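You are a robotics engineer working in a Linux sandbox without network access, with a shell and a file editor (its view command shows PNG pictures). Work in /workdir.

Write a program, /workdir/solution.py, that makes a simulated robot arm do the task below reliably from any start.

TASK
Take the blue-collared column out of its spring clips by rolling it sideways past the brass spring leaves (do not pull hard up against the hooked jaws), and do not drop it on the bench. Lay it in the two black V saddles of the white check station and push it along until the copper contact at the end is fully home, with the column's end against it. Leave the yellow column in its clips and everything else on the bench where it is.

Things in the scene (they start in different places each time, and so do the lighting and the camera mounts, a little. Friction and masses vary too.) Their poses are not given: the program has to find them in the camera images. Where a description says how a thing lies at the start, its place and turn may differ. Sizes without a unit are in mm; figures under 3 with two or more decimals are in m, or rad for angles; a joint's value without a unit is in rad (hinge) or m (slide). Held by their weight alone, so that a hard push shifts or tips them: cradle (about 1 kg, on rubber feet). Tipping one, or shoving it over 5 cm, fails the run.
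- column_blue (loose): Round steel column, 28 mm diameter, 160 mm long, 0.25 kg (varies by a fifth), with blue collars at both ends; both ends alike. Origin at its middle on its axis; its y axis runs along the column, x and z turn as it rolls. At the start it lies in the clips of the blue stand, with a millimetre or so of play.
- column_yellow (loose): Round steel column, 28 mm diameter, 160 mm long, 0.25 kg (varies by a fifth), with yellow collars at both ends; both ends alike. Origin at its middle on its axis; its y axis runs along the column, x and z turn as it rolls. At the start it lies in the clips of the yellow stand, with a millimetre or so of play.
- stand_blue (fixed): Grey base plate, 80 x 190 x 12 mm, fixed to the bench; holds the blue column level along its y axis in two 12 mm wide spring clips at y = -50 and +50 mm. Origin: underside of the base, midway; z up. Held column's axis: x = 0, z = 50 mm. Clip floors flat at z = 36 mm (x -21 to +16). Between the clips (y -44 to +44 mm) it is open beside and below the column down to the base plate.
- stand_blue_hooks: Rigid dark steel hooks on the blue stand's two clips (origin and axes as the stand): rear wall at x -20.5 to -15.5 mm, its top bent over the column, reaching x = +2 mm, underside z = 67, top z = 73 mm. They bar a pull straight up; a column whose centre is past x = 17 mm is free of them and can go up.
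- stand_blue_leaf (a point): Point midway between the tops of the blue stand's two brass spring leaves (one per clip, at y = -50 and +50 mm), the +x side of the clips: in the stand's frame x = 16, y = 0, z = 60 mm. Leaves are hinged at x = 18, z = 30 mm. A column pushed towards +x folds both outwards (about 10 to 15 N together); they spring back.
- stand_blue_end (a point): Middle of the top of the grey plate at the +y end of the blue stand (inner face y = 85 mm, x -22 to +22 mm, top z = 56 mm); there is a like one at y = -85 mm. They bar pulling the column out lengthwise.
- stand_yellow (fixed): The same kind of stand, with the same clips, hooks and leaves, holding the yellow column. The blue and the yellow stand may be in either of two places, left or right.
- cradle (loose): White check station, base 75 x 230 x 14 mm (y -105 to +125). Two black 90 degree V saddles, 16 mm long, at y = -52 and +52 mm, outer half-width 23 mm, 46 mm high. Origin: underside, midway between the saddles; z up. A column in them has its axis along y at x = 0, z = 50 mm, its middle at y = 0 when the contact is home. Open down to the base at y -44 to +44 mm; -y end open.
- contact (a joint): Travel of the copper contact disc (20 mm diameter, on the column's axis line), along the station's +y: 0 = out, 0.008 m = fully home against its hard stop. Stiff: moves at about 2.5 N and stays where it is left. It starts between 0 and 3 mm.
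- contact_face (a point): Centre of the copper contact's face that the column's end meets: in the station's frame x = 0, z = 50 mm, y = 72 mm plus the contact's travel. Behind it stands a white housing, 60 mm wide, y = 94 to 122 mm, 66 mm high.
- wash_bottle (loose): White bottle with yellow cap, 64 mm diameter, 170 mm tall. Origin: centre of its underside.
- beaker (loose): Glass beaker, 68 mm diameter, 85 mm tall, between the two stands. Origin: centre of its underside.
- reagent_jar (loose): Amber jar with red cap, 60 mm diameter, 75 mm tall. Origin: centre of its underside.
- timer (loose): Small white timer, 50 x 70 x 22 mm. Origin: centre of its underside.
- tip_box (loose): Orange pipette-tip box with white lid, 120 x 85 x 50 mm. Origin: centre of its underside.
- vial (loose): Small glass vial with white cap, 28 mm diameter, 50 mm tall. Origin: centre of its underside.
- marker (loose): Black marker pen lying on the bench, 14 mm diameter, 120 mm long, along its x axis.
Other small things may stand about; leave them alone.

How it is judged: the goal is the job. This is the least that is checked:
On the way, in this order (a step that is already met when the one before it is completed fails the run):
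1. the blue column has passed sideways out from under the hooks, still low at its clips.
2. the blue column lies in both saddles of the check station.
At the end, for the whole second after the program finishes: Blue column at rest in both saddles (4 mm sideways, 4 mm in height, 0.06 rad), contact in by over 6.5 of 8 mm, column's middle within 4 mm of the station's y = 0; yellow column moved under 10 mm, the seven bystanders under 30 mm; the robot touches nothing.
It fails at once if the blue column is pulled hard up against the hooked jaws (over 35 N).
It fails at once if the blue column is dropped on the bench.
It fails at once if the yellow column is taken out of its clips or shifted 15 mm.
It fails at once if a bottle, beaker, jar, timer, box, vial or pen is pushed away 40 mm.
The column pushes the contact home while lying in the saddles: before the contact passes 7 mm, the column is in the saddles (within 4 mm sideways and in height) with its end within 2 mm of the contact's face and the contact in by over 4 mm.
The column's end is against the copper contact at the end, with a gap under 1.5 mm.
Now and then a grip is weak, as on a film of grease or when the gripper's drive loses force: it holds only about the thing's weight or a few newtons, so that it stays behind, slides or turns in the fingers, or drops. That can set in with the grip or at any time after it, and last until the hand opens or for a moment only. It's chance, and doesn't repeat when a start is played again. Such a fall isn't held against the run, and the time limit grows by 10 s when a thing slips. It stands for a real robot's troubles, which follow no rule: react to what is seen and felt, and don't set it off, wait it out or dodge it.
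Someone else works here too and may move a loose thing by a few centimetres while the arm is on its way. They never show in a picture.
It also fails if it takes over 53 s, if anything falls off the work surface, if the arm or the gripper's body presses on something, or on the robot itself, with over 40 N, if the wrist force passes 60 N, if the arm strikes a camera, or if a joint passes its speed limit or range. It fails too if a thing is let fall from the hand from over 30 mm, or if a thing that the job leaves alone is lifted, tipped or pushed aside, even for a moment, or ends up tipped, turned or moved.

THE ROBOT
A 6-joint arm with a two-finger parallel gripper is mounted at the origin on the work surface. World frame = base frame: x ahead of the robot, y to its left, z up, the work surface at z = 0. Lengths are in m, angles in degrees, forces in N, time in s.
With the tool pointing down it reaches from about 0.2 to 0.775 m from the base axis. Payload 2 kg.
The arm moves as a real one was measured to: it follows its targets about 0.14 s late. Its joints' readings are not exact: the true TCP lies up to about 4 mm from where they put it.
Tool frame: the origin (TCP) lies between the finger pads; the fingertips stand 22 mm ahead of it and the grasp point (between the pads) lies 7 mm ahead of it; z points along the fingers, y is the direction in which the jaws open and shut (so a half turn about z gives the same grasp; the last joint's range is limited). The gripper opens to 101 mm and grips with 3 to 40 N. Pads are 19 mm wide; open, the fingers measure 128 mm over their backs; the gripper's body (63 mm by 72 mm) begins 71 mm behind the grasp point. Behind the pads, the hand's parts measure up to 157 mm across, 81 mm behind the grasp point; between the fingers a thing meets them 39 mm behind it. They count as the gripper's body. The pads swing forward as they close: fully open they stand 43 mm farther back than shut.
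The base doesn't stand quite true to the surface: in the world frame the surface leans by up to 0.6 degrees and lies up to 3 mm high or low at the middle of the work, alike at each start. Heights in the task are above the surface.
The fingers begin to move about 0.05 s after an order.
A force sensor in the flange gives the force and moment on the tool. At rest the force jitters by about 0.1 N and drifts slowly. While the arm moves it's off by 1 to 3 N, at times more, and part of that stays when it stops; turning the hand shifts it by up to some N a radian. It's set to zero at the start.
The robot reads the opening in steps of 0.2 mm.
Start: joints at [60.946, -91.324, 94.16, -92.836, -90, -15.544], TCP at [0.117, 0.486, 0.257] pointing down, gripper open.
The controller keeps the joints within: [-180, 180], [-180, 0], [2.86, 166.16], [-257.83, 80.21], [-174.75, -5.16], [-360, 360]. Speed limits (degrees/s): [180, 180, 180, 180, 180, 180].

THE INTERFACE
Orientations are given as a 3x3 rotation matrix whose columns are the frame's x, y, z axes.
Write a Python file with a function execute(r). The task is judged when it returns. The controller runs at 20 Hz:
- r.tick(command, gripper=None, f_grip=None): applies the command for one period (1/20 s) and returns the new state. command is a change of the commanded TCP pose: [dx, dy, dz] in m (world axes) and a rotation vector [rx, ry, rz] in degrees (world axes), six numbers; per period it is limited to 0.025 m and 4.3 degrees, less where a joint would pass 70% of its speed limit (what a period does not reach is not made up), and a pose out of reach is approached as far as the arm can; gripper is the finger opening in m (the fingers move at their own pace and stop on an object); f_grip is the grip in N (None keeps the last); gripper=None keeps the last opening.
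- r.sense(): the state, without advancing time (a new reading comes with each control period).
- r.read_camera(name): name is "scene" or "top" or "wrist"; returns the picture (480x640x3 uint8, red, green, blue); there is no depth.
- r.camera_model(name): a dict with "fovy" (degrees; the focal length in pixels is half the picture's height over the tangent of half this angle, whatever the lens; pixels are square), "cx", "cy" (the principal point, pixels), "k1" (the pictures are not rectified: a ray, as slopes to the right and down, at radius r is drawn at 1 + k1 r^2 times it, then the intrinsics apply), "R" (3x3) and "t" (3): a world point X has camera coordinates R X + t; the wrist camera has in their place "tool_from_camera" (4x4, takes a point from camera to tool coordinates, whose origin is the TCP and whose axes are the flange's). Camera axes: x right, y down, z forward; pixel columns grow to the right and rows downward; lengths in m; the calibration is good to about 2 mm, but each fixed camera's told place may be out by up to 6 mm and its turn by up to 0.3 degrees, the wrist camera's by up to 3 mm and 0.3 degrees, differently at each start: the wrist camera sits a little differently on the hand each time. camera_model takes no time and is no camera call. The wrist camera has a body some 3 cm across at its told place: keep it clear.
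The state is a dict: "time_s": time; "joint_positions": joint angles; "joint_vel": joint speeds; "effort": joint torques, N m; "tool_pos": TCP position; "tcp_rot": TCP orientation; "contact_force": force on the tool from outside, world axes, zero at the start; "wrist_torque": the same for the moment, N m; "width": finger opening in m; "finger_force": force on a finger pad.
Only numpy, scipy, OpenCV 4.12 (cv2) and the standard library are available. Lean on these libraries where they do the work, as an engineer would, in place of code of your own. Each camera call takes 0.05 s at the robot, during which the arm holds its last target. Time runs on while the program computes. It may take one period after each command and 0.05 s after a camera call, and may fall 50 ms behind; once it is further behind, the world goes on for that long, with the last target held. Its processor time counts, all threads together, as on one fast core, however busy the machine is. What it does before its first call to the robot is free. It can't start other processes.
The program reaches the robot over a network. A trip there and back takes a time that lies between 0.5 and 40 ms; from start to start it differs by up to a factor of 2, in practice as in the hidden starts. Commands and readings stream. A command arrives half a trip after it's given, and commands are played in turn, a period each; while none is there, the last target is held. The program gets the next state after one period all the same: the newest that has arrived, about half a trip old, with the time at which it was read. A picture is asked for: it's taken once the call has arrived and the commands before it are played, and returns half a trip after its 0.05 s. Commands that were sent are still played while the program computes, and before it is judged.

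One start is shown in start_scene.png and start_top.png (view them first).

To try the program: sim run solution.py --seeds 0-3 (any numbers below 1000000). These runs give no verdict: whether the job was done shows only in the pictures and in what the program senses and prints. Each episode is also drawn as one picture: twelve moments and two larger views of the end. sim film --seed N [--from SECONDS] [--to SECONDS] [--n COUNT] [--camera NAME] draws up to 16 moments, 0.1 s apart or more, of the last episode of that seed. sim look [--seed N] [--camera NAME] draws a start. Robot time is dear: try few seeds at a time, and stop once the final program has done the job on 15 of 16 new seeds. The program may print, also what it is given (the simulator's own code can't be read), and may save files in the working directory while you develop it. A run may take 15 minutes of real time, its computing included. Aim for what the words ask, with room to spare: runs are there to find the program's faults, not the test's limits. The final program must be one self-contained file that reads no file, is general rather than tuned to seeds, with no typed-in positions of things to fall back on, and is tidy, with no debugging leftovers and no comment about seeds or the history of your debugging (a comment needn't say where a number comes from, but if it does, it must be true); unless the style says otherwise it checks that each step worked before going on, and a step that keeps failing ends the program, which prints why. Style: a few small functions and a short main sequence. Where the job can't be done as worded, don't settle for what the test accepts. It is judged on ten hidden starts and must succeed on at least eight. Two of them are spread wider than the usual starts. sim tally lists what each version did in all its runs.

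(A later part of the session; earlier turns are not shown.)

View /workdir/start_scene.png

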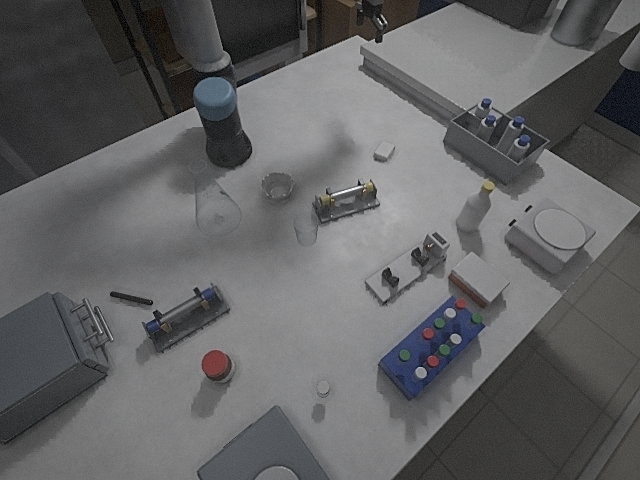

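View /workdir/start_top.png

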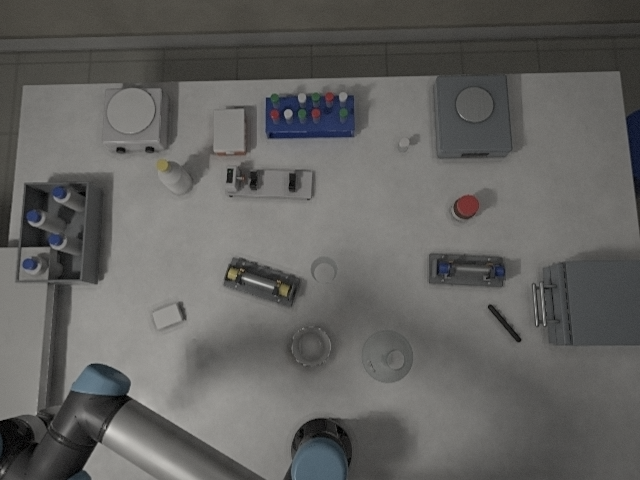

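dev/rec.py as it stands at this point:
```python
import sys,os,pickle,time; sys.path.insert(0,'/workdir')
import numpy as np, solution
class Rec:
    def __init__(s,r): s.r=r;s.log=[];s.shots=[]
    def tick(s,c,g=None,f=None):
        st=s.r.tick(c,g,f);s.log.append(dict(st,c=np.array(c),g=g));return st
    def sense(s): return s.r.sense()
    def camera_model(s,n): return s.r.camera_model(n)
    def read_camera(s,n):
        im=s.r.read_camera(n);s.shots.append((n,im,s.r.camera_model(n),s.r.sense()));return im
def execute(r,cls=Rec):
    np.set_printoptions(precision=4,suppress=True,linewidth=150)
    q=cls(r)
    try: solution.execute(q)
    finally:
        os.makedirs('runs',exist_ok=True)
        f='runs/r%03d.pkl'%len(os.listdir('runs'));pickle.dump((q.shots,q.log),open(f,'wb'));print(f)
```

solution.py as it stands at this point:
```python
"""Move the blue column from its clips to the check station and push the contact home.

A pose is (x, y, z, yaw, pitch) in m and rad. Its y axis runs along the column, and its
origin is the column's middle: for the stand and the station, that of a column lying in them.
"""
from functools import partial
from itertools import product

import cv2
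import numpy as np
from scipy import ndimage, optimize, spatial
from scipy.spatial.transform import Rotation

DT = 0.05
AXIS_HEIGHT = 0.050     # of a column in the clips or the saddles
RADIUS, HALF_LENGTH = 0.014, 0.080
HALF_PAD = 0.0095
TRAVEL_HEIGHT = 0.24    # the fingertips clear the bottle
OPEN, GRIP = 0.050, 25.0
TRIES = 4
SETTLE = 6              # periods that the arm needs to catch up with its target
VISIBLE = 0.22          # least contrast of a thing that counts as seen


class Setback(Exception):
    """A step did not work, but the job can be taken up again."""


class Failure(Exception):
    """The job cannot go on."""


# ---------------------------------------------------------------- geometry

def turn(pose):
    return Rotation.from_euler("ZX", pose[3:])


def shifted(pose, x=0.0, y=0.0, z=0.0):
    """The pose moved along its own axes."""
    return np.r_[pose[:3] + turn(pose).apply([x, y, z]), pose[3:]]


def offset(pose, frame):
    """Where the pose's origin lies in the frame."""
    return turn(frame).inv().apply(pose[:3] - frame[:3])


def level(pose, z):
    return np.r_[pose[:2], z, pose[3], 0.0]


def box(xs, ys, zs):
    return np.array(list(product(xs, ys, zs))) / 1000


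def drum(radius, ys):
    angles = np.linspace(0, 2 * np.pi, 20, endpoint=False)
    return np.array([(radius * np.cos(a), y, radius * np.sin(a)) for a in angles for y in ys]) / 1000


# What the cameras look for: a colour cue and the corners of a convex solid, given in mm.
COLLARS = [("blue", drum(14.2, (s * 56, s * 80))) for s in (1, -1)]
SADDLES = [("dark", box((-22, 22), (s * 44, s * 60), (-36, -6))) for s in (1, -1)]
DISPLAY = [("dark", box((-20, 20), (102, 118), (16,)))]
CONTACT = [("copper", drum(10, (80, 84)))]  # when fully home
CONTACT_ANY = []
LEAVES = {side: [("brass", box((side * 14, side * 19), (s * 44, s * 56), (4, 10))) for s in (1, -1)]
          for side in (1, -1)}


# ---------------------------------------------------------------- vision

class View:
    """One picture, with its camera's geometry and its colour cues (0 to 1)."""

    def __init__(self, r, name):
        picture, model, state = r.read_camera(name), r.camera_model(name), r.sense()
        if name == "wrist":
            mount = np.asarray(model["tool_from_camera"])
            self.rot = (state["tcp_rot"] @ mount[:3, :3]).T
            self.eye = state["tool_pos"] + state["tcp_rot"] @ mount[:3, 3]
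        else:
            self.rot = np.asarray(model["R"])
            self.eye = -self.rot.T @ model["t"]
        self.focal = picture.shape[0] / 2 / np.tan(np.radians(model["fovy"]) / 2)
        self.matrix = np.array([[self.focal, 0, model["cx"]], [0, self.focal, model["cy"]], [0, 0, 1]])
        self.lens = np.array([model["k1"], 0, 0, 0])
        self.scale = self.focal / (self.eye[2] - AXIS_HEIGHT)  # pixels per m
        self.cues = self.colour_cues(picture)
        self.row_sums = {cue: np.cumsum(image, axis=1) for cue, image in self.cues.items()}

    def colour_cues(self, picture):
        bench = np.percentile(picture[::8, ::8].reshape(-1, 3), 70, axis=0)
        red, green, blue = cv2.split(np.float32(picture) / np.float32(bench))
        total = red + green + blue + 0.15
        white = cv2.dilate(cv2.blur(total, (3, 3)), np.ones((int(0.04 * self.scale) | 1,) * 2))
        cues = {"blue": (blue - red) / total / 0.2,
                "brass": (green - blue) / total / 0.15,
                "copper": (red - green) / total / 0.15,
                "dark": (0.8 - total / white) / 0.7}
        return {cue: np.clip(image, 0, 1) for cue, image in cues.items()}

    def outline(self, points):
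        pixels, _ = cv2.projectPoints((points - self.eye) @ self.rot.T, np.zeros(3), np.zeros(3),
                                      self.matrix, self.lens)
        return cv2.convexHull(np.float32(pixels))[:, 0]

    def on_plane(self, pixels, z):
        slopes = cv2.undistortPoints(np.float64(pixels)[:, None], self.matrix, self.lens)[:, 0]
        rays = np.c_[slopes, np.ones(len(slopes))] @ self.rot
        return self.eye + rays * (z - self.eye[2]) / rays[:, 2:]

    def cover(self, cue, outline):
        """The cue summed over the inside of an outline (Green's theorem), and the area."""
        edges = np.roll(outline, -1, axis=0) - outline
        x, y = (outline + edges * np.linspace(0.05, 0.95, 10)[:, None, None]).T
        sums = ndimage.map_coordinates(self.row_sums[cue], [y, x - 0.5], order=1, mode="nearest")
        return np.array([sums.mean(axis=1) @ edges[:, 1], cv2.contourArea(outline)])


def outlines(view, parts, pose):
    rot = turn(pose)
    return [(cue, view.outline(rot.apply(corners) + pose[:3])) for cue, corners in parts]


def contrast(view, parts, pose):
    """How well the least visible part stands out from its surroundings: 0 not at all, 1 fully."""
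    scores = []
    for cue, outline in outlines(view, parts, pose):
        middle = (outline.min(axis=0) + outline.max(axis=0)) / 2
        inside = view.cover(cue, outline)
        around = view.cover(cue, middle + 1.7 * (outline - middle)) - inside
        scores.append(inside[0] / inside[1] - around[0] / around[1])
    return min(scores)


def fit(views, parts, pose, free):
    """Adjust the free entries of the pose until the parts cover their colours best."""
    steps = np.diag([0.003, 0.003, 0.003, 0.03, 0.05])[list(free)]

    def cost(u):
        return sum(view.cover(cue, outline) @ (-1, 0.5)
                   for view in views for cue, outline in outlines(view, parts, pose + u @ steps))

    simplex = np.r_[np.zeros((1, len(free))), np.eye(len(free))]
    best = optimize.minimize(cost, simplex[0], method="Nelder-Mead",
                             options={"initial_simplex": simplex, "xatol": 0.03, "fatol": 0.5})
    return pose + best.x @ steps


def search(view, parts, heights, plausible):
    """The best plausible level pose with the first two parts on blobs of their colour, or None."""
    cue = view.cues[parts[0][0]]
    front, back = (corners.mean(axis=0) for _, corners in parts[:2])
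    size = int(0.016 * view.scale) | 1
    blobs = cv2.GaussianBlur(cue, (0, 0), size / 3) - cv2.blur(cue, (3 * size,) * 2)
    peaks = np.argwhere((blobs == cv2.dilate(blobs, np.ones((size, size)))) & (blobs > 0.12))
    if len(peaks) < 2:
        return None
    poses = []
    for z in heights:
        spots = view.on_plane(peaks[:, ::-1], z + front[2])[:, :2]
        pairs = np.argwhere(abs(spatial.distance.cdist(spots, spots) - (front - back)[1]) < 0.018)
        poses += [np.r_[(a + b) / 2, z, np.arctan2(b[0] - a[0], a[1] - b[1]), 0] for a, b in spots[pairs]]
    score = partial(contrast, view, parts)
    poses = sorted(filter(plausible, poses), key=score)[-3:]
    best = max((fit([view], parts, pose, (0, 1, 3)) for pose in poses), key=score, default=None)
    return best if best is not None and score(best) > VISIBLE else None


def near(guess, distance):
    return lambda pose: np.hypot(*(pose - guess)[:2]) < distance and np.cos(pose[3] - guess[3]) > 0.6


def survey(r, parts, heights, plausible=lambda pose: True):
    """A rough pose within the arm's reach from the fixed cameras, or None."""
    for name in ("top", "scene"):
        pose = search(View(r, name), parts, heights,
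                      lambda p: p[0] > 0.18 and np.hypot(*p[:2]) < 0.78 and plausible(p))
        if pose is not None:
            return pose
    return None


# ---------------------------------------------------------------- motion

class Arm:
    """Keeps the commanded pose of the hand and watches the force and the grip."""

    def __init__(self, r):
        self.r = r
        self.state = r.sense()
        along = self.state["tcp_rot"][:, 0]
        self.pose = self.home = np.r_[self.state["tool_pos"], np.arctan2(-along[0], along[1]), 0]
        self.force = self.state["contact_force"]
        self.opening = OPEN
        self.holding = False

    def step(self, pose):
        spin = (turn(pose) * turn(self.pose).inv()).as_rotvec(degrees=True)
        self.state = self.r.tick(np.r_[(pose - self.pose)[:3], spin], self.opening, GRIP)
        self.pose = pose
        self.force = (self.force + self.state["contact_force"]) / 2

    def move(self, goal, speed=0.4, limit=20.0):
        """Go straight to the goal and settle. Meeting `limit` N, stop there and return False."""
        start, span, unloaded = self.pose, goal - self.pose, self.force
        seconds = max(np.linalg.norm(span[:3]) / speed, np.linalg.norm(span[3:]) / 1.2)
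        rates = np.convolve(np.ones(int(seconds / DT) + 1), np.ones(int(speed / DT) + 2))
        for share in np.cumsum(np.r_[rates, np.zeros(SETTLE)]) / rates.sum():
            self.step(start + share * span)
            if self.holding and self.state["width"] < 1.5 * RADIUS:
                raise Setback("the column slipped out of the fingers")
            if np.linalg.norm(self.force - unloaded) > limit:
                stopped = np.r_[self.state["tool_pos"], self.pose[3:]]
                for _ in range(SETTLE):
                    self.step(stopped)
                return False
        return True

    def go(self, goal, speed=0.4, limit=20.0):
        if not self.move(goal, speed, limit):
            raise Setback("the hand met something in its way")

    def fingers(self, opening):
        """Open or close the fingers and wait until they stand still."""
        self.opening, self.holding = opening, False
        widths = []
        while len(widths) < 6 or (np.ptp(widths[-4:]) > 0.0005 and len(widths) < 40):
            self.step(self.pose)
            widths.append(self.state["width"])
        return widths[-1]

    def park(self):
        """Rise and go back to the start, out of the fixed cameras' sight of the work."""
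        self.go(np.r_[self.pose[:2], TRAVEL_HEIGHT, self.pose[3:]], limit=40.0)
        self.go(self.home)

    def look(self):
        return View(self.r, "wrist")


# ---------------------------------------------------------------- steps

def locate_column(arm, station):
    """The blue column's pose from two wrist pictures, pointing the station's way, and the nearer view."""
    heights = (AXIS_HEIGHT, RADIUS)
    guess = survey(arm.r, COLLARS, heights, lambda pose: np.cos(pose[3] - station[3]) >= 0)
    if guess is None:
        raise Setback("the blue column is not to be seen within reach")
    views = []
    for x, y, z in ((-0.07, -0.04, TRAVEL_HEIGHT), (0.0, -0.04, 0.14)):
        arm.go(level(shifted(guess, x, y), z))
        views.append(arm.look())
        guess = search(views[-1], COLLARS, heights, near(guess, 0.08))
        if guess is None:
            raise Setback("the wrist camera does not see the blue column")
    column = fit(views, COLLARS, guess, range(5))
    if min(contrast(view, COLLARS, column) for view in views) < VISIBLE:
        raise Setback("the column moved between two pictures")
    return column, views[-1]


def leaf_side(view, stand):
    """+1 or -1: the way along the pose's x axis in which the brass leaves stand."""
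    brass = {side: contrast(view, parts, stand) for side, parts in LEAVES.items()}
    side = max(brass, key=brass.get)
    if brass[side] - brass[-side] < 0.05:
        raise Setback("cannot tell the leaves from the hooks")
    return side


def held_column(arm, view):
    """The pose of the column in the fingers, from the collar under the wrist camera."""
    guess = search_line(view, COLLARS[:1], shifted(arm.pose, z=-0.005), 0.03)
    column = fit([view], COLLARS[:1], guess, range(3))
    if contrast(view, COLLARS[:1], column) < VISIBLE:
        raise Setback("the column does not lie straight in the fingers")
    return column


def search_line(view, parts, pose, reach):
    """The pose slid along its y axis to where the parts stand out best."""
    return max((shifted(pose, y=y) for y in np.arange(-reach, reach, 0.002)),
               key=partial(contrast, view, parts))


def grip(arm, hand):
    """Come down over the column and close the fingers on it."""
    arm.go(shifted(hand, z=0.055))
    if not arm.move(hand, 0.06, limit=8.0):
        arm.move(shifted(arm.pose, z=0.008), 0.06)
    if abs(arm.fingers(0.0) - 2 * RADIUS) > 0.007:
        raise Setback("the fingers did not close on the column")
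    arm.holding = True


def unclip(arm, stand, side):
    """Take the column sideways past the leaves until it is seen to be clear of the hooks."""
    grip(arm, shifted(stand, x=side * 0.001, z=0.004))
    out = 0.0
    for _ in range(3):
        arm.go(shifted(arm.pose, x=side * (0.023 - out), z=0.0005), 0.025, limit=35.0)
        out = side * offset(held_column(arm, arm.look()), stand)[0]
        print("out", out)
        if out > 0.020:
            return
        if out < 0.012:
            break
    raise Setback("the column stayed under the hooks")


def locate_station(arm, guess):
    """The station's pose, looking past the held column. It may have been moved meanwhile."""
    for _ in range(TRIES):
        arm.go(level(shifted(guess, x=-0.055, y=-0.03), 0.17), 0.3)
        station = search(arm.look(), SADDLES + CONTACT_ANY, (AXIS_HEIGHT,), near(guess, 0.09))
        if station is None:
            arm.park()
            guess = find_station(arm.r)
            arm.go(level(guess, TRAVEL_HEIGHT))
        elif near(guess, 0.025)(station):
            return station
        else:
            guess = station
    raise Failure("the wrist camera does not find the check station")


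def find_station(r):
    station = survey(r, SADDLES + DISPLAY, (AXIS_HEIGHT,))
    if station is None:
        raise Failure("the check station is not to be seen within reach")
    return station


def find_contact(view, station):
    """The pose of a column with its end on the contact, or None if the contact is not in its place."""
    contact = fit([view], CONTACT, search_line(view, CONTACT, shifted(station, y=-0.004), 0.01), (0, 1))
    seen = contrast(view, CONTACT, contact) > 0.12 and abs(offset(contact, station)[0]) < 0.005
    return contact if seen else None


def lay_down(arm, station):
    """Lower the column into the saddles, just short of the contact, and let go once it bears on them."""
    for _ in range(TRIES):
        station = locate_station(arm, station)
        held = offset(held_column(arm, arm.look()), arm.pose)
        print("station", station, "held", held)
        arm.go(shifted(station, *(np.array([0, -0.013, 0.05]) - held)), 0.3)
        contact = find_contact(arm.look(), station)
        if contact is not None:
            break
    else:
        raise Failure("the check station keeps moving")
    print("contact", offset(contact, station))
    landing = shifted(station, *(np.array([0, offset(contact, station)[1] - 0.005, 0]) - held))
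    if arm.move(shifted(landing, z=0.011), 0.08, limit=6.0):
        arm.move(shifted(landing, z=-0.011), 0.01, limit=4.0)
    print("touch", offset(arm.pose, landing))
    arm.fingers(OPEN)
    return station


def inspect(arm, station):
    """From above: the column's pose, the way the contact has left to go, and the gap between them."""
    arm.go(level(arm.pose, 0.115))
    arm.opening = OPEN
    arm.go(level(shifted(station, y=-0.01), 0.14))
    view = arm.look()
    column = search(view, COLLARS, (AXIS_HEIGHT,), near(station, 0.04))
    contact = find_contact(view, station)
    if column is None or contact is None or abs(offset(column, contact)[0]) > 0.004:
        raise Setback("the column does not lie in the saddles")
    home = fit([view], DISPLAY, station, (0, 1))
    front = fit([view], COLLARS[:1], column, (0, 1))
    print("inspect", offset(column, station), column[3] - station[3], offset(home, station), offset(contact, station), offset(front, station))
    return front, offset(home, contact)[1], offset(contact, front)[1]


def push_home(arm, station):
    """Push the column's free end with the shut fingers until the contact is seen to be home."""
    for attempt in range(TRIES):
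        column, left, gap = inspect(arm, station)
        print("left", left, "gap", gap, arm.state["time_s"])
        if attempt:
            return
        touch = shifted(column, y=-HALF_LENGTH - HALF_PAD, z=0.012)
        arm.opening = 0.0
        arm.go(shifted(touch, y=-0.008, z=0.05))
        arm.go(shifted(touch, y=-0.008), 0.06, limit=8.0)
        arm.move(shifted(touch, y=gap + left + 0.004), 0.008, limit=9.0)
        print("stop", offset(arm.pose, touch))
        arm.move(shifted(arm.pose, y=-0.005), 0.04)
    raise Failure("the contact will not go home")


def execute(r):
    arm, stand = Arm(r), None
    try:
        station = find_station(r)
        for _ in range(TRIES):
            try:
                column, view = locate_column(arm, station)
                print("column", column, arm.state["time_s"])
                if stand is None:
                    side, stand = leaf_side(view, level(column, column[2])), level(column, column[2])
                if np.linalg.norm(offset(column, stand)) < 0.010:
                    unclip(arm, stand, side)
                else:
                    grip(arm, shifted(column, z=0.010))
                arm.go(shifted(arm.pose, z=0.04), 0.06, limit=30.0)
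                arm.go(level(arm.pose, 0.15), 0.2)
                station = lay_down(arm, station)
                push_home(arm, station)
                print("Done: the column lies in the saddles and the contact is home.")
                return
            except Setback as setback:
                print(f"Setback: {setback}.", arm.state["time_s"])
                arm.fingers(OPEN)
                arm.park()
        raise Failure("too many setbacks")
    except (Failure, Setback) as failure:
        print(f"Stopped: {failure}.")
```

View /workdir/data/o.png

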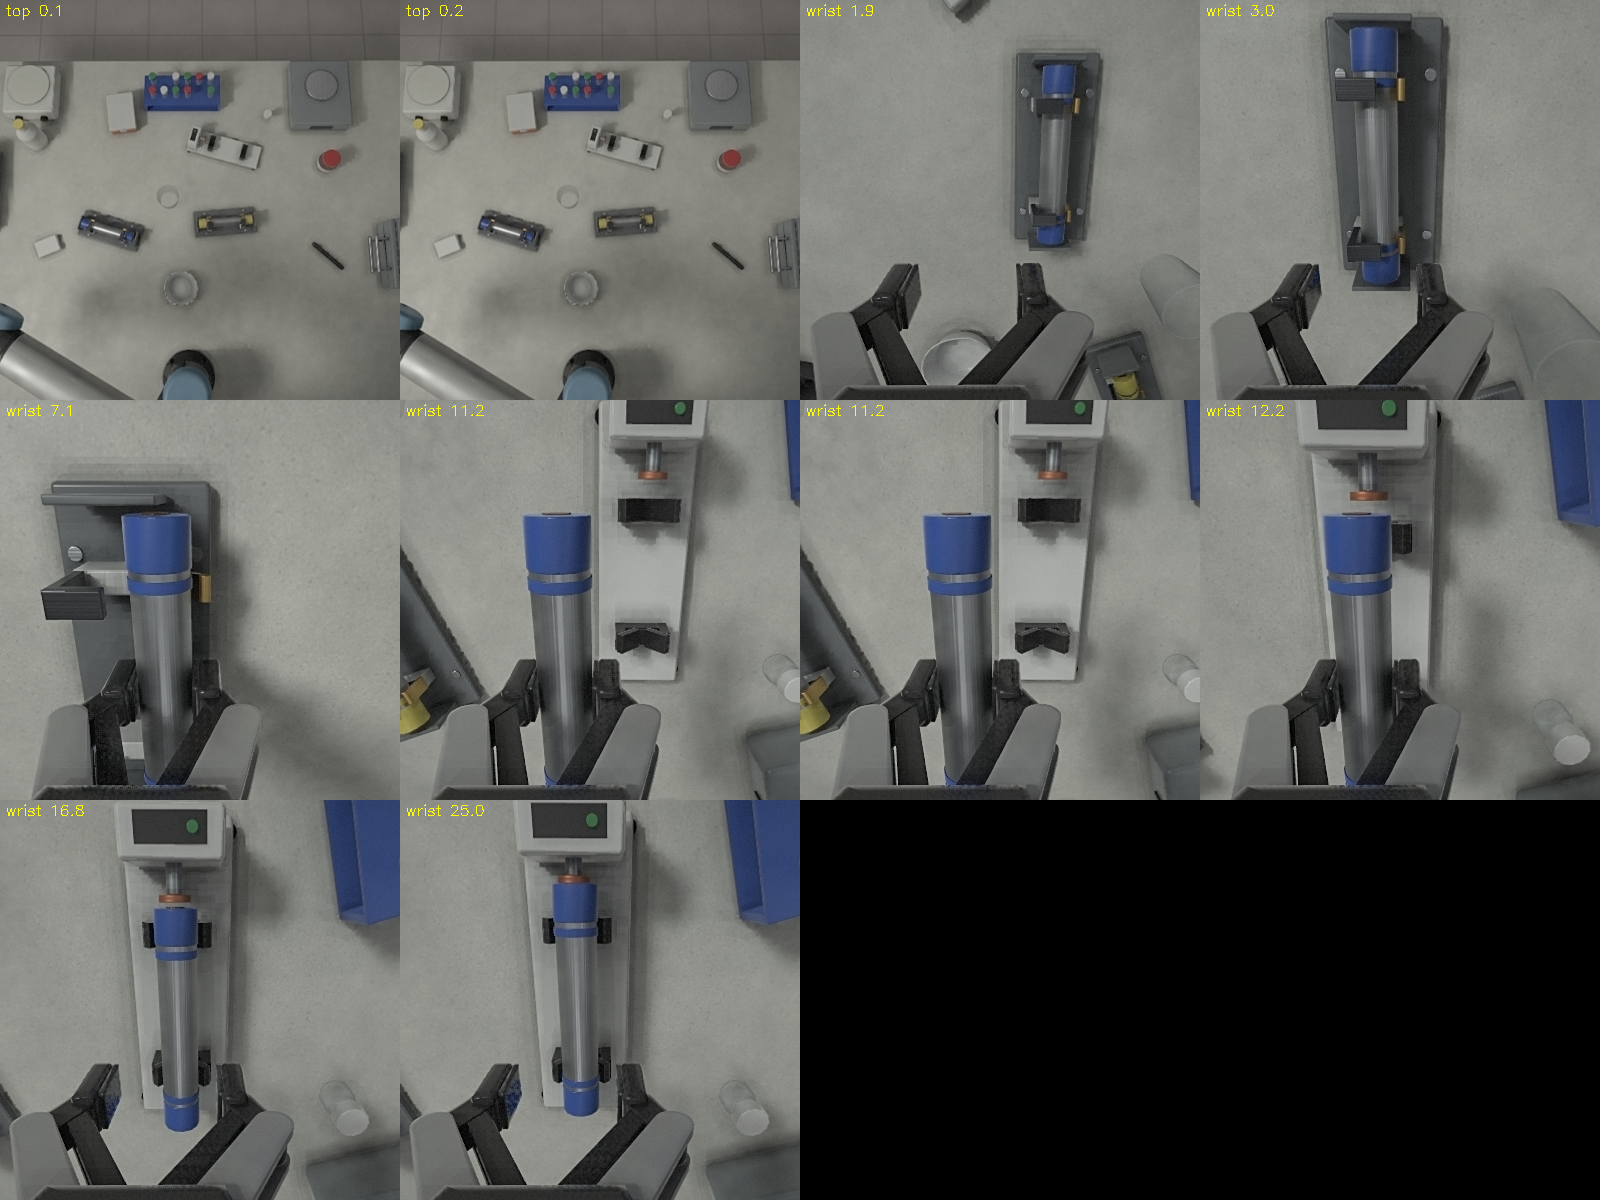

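```bash
cd /workdir; python3 - <<'E'
s=open('solution.py').read()
def rep(a,b):
    global s
    assert s.count(a)==1,a
    s=s.replace(a,b)
rep('''limit=20.0):
        """Go straight to the goal and settle. Meeting `limit` N, stop there and return False."""
        start, span, unloaded = self.pose, goal - self.pose, self.force
''','''limit=20.0, moment=np.inf):
        """Go straight to the goal and settle. Meeting `limit` N or `moment` N m, stop and return False."""
        start, span, unloaded = self.pose, goal - self.pose, self.load
''')
rep('if np.linalg.norm(self.force - unloaded) > limit:','if any(np.linalg.norm(self.load - unloaded, axis=1) > (limit, moment)):')
rep('self.force = self.state["contact_force"]','self.load = np.zeros((2, 3))  # force and moment, smoothed')
rep('self.force = (self.force + self.state["contact_force"]) / 2','self.load = (self.load + [self.state["contact_force"], self.state["wrist_torque"]]) / 2')
rep('(0.0, -0.04, 0.14)','(0.0, -0.03, 0.14)')
rep('box((-20, 20), (102, 118), (16,))','box((-20.5, 20.5), (101.5, 118.5), (16,))')
rep('''        arm.move(shifted(touch, y=gap + left + 0.004), 0.008, limit=9.0)
        print("stop", offset(arm.pose, touch))
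''','''        felt = arm.move(shifted(touch, y=0.006), 0.008, limit=3.0, moment=0.15)
        print("first touch", felt, offset(arm.pose, touch))
        arm.move(shifted(arm.pose, y=gap + left + 0.0003), 0.01, limit=15.0)
''')
rep('''        if attempt:
''','''        if left < 0.0007 and gap < 0.0012:
''')
a=s.index('def lay_down'); b=s.index('def inspect')
s=s[:a]+'''def lay_down(arm, station):
    """Lower the column into the saddles, just short of the contact, and let go once it bears on them."""
    for _ in range(TRIES):
        station = locate_station(arm, station)
        held = offset(held_column(arm, arm.look()), arm.pose)
        print("station", station, "held", held)
        landing = shifted(station, *(np.array([0, -0.013, 0]) - held))
        arm.go(shifted(landing, z=0.05), 0.3)
        if find_contact(arm.look(), station) is not None:
            free = arm.move(shifted(landing, z=0.011), 0.08, limit=6.0)
            free = free and arm.move(shifted(landing, z=-0.011), 0.01, limit=3.5)
            print("touch", free, offset(arm.pose, landing))
            if not free and find_contact(arm.look(), station) is not None:
                arm.fingers(OPEN)
                return station
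        arm.go(level(arm.pose, 0.15), 0.2)
    raise Failure("the column does not come to rest on the saddles")


'''+s[b:]
open('solution.py','w').write(s)
E
sim run dev/rec.py --seeds 1-5
```

```text
seed 1: ran (26.72 s, 0.36 s of it while the program computed)
  peaks (forces smoothed over 0.04 s; joint_speed as a share of its limit): {'wrist_N': 13.48, 'joint_speed': 0.49}
  printed:
    column [ 0.5303 -0.2195  0.0508  0.2681 -0.0609] 4.2417
    out 0.02204440343002555
    station [0.6908 0.0318 0.05   0.1408 0.    ] held [-0.0025 -0.004  -0.0018]
    touch False [ 0.0003 -0.      0.0055]
    inspect [-0.0013 -0.0108  0.    ] 0.00827316755825433 [-0.0012  0.002   0.    ] [-0.0011 -0.0055  0.    ] [-0.0012 -0.0103  0.    ]
    left 0.007468823256561242 gap 0.004783178810632797 17.1833
    first touch False [0.     0.0013 0.    ]
    inspect [-0.001   0.0023  0.    ] 0.00400806707928153 [-0.0011  0.0028  0.    ] [-0.001   0.0028  0.    ] [-0.0008  0.0024  0.    ]
    left 9.313992561264243e-06 gap 0.0004634645708470284 25.3
    Done: the column lies in the saddles and the contact is home.
    runs/r002.pkl
seed 2: ran (25.96 s, 0.33 s of it while the program computed)
  peaks (forces smoothed over 0.04 s; joint_speed as a share of its limit): {'wrist_N': 15.51, 'joint_speed': 0.3}; upsets: ['cradle was moved 19 mm at 10.2 s']
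  printed:
    column [ 0.4932  0.1795  0.0543 -0.2529 -0.0159] 3.2417
    out 0.023506211058301016
    station [ 0.6106 -0.1244  0.05   -0.0994  0.    ] held [ 0.0003 -0.0037 -0.002 ]
    touch False [ 0.0004 -0.      0.006 ]
    inspect [-0.0005 -0.0107  0.    ] -0.003263716648446449 [0.0002 0.0014 0.    ] [ 0.     -0.0054  0.    ] [-0.0008 -0.0107  0.    ]
    left 0.006807588529074487 gap 0.005330155359867403 16.375
    first touch False [0.     0.0023 0.    ]
    inspect [-0.0003  0.0017  0.    ] 0.0020133817553458083 [0.0002 0.0019 0.    ] [0.0002 0.0021 0.    ] [-0.0003  0.0017  0.    ]
    left -0.00023994219216537447 gap 0.0003519877282173082 24.5333
    Done: the column lies in the saddles and the contact is home.
    runs/r001.pkl
seed 3: ran (28.1 s, 0.42 s of it while the program computed)
  peaks (forces smoothed over 0.04 s; joint_speed as a share of its limit): {'wrist_N': 13.56, 'joint_speed': 0.5}; upsets: ['cradle was moved 25 mm at 11.3 s']
  printed:
    column [ 0.5283 -0.3347  0.0516  0.0385 -0.0522] 4.5417
    out 0.02338721692524577
    station [ 0.6214  0.027   0.05   -0.3115  0.    ] held [-0.0008 -0.0051 -0.004 ]
    touch False [ 0.0003 -0.      0.0039]
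    inspect [ 0.0005 -0.0129  0.    ] -0.0015350276745964009 [-0.0007  0.0014  0.    ] [-0.0005 -0.0042  0.    ] [ 0.0005 -0.01    0.    ]
    left 0.005643590602819405 gap 0.005797257408251101 18.8
    first touch False [0.     0.0003 0.    ]
    inspect [0.0003 0.0019 0.    ] 0.002907107135649234 [-0.0004  0.0023  0.    ] [-0.0003  0.0026  0.    ] [0.0003 0.0019 0.    ]
    left -0.000267686443708293 gap 0.0007336297637233692 26.6667
    Done: the column lies in the saddles and the contact is home.
    runs/r003.pkl
seed 4: ran (48.05 s, 0.43 s of it while the program computed)
  peaks (forces smoothed over 0.04 s; joint_speed as a share of its limit): {'wrist_N': 14.62, 'joint_speed': 0.29}
  printed:
    column [ 0.5451  0.1612  0.0471 -0.2615 -0.0961] 3.4167
    out 0.019327453384600162
    out 0.02324192937764847
    station [ 0.6404 -0.1146  0.05    0.1115  0.    ] held [-0.004  -0.0003 -0.0183]
    touch True [ 0.     0.    -0.011]
    station [ 0.6402 -0.1147  0.05    0.1123  0.    ] held [-0.0039 -0.0003 -0.0183]
    touch True [ 0.     0.    -0.011]
    station [ 0.6403 -0.1146  0.05    0.1169  0.    ] held [-0.0039 -0.0003 -0.0183]
    touch True [ 0.     0.    -0.011]
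    station [ 0.6404 -0.1146  0.05    0.1146  0.    ] held [-0.0019  0.0004 -0.006 ]
    touch False [-0.0001  0.0001 -0.0054]
    inspect [-0.0002 -0.0151  0.    ] 0.00413265642098587 [-0.0001 -0.      0.    ] [ 0.0001 -0.0051  0.    ] [-0.0001 -0.0172  0.    ]
    left 0.005088708840401358 gap 0.012123455255929946 37.6583
    first touch False [0.     0.0038 0.    ]
    inspect [-0.0003  0.0045  0.    ] 0.0016421654510306721 [-0.0002  0.0038  0.    ] [-0.0002  0.0043  0.    ] [-0.0004  0.0042  0.    ]
    left -0.0005523303752884747 gap 0.0001768453022838416 46.575
    Done: the column lies in the saddles and the contact is home.
    runs/r004.pkl
seed 5: ran (26.86 s, 0.34 s of it while the program computed)
  peaks (forces smoothed over 0.04 s; joint_speed as a share of its limit): {'wrist_N': 14.77, 'joint_speed': 0.63}
  printed:
    column [ 0.3729 -0.2828  0.0495 -0.1348 -0.0415] 4.25
    out 0.024193260655663216
    station [0.6293 0.1151 0.05   0.0241 0.    ] held [ 0.0004 -0.0042 -0.0016]
    touch False [ 0.0003 -0.      0.0055]
    inspect [-0.0006 -0.0108  0.    ] 0.007206798462846158 [-0.0001  0.0006  0.    ] [ 0.0001 -0.0067  0.    ] [-0.0006 -0.0108  0.    ]
    left 0.007357909524664234 gap 0.004020828573771775 17.7833
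    first touch False [ 0.     -0.0017  0.    ]
    inspect [-0.0004  0.0007  0.    ] 0.003403838632018052 [-0.0002  0.0009  0.    ] [0.0001 0.0013 0.    ] [-0.0004  0.0007  0.    ]
    left -0.0003855267329688213 gap 0.0005344787818320458 25.4
    Done: the column lies in the saddles and the contact is home.
    runs/r005.pkl
seed 1 drawn, picture: /workdir/pics/film_9_1.png
seed 2 drawn, picture: /workdir/pics/film_9_2.png
seed 3 drawn, picture: /workdir/pics/film_9_3.png
seed 4 drawn, picture: /workdir/pics/film_9_4.png
seed 5 drawn, picture: /workdir/pics/film_9_5.png
5 run
```

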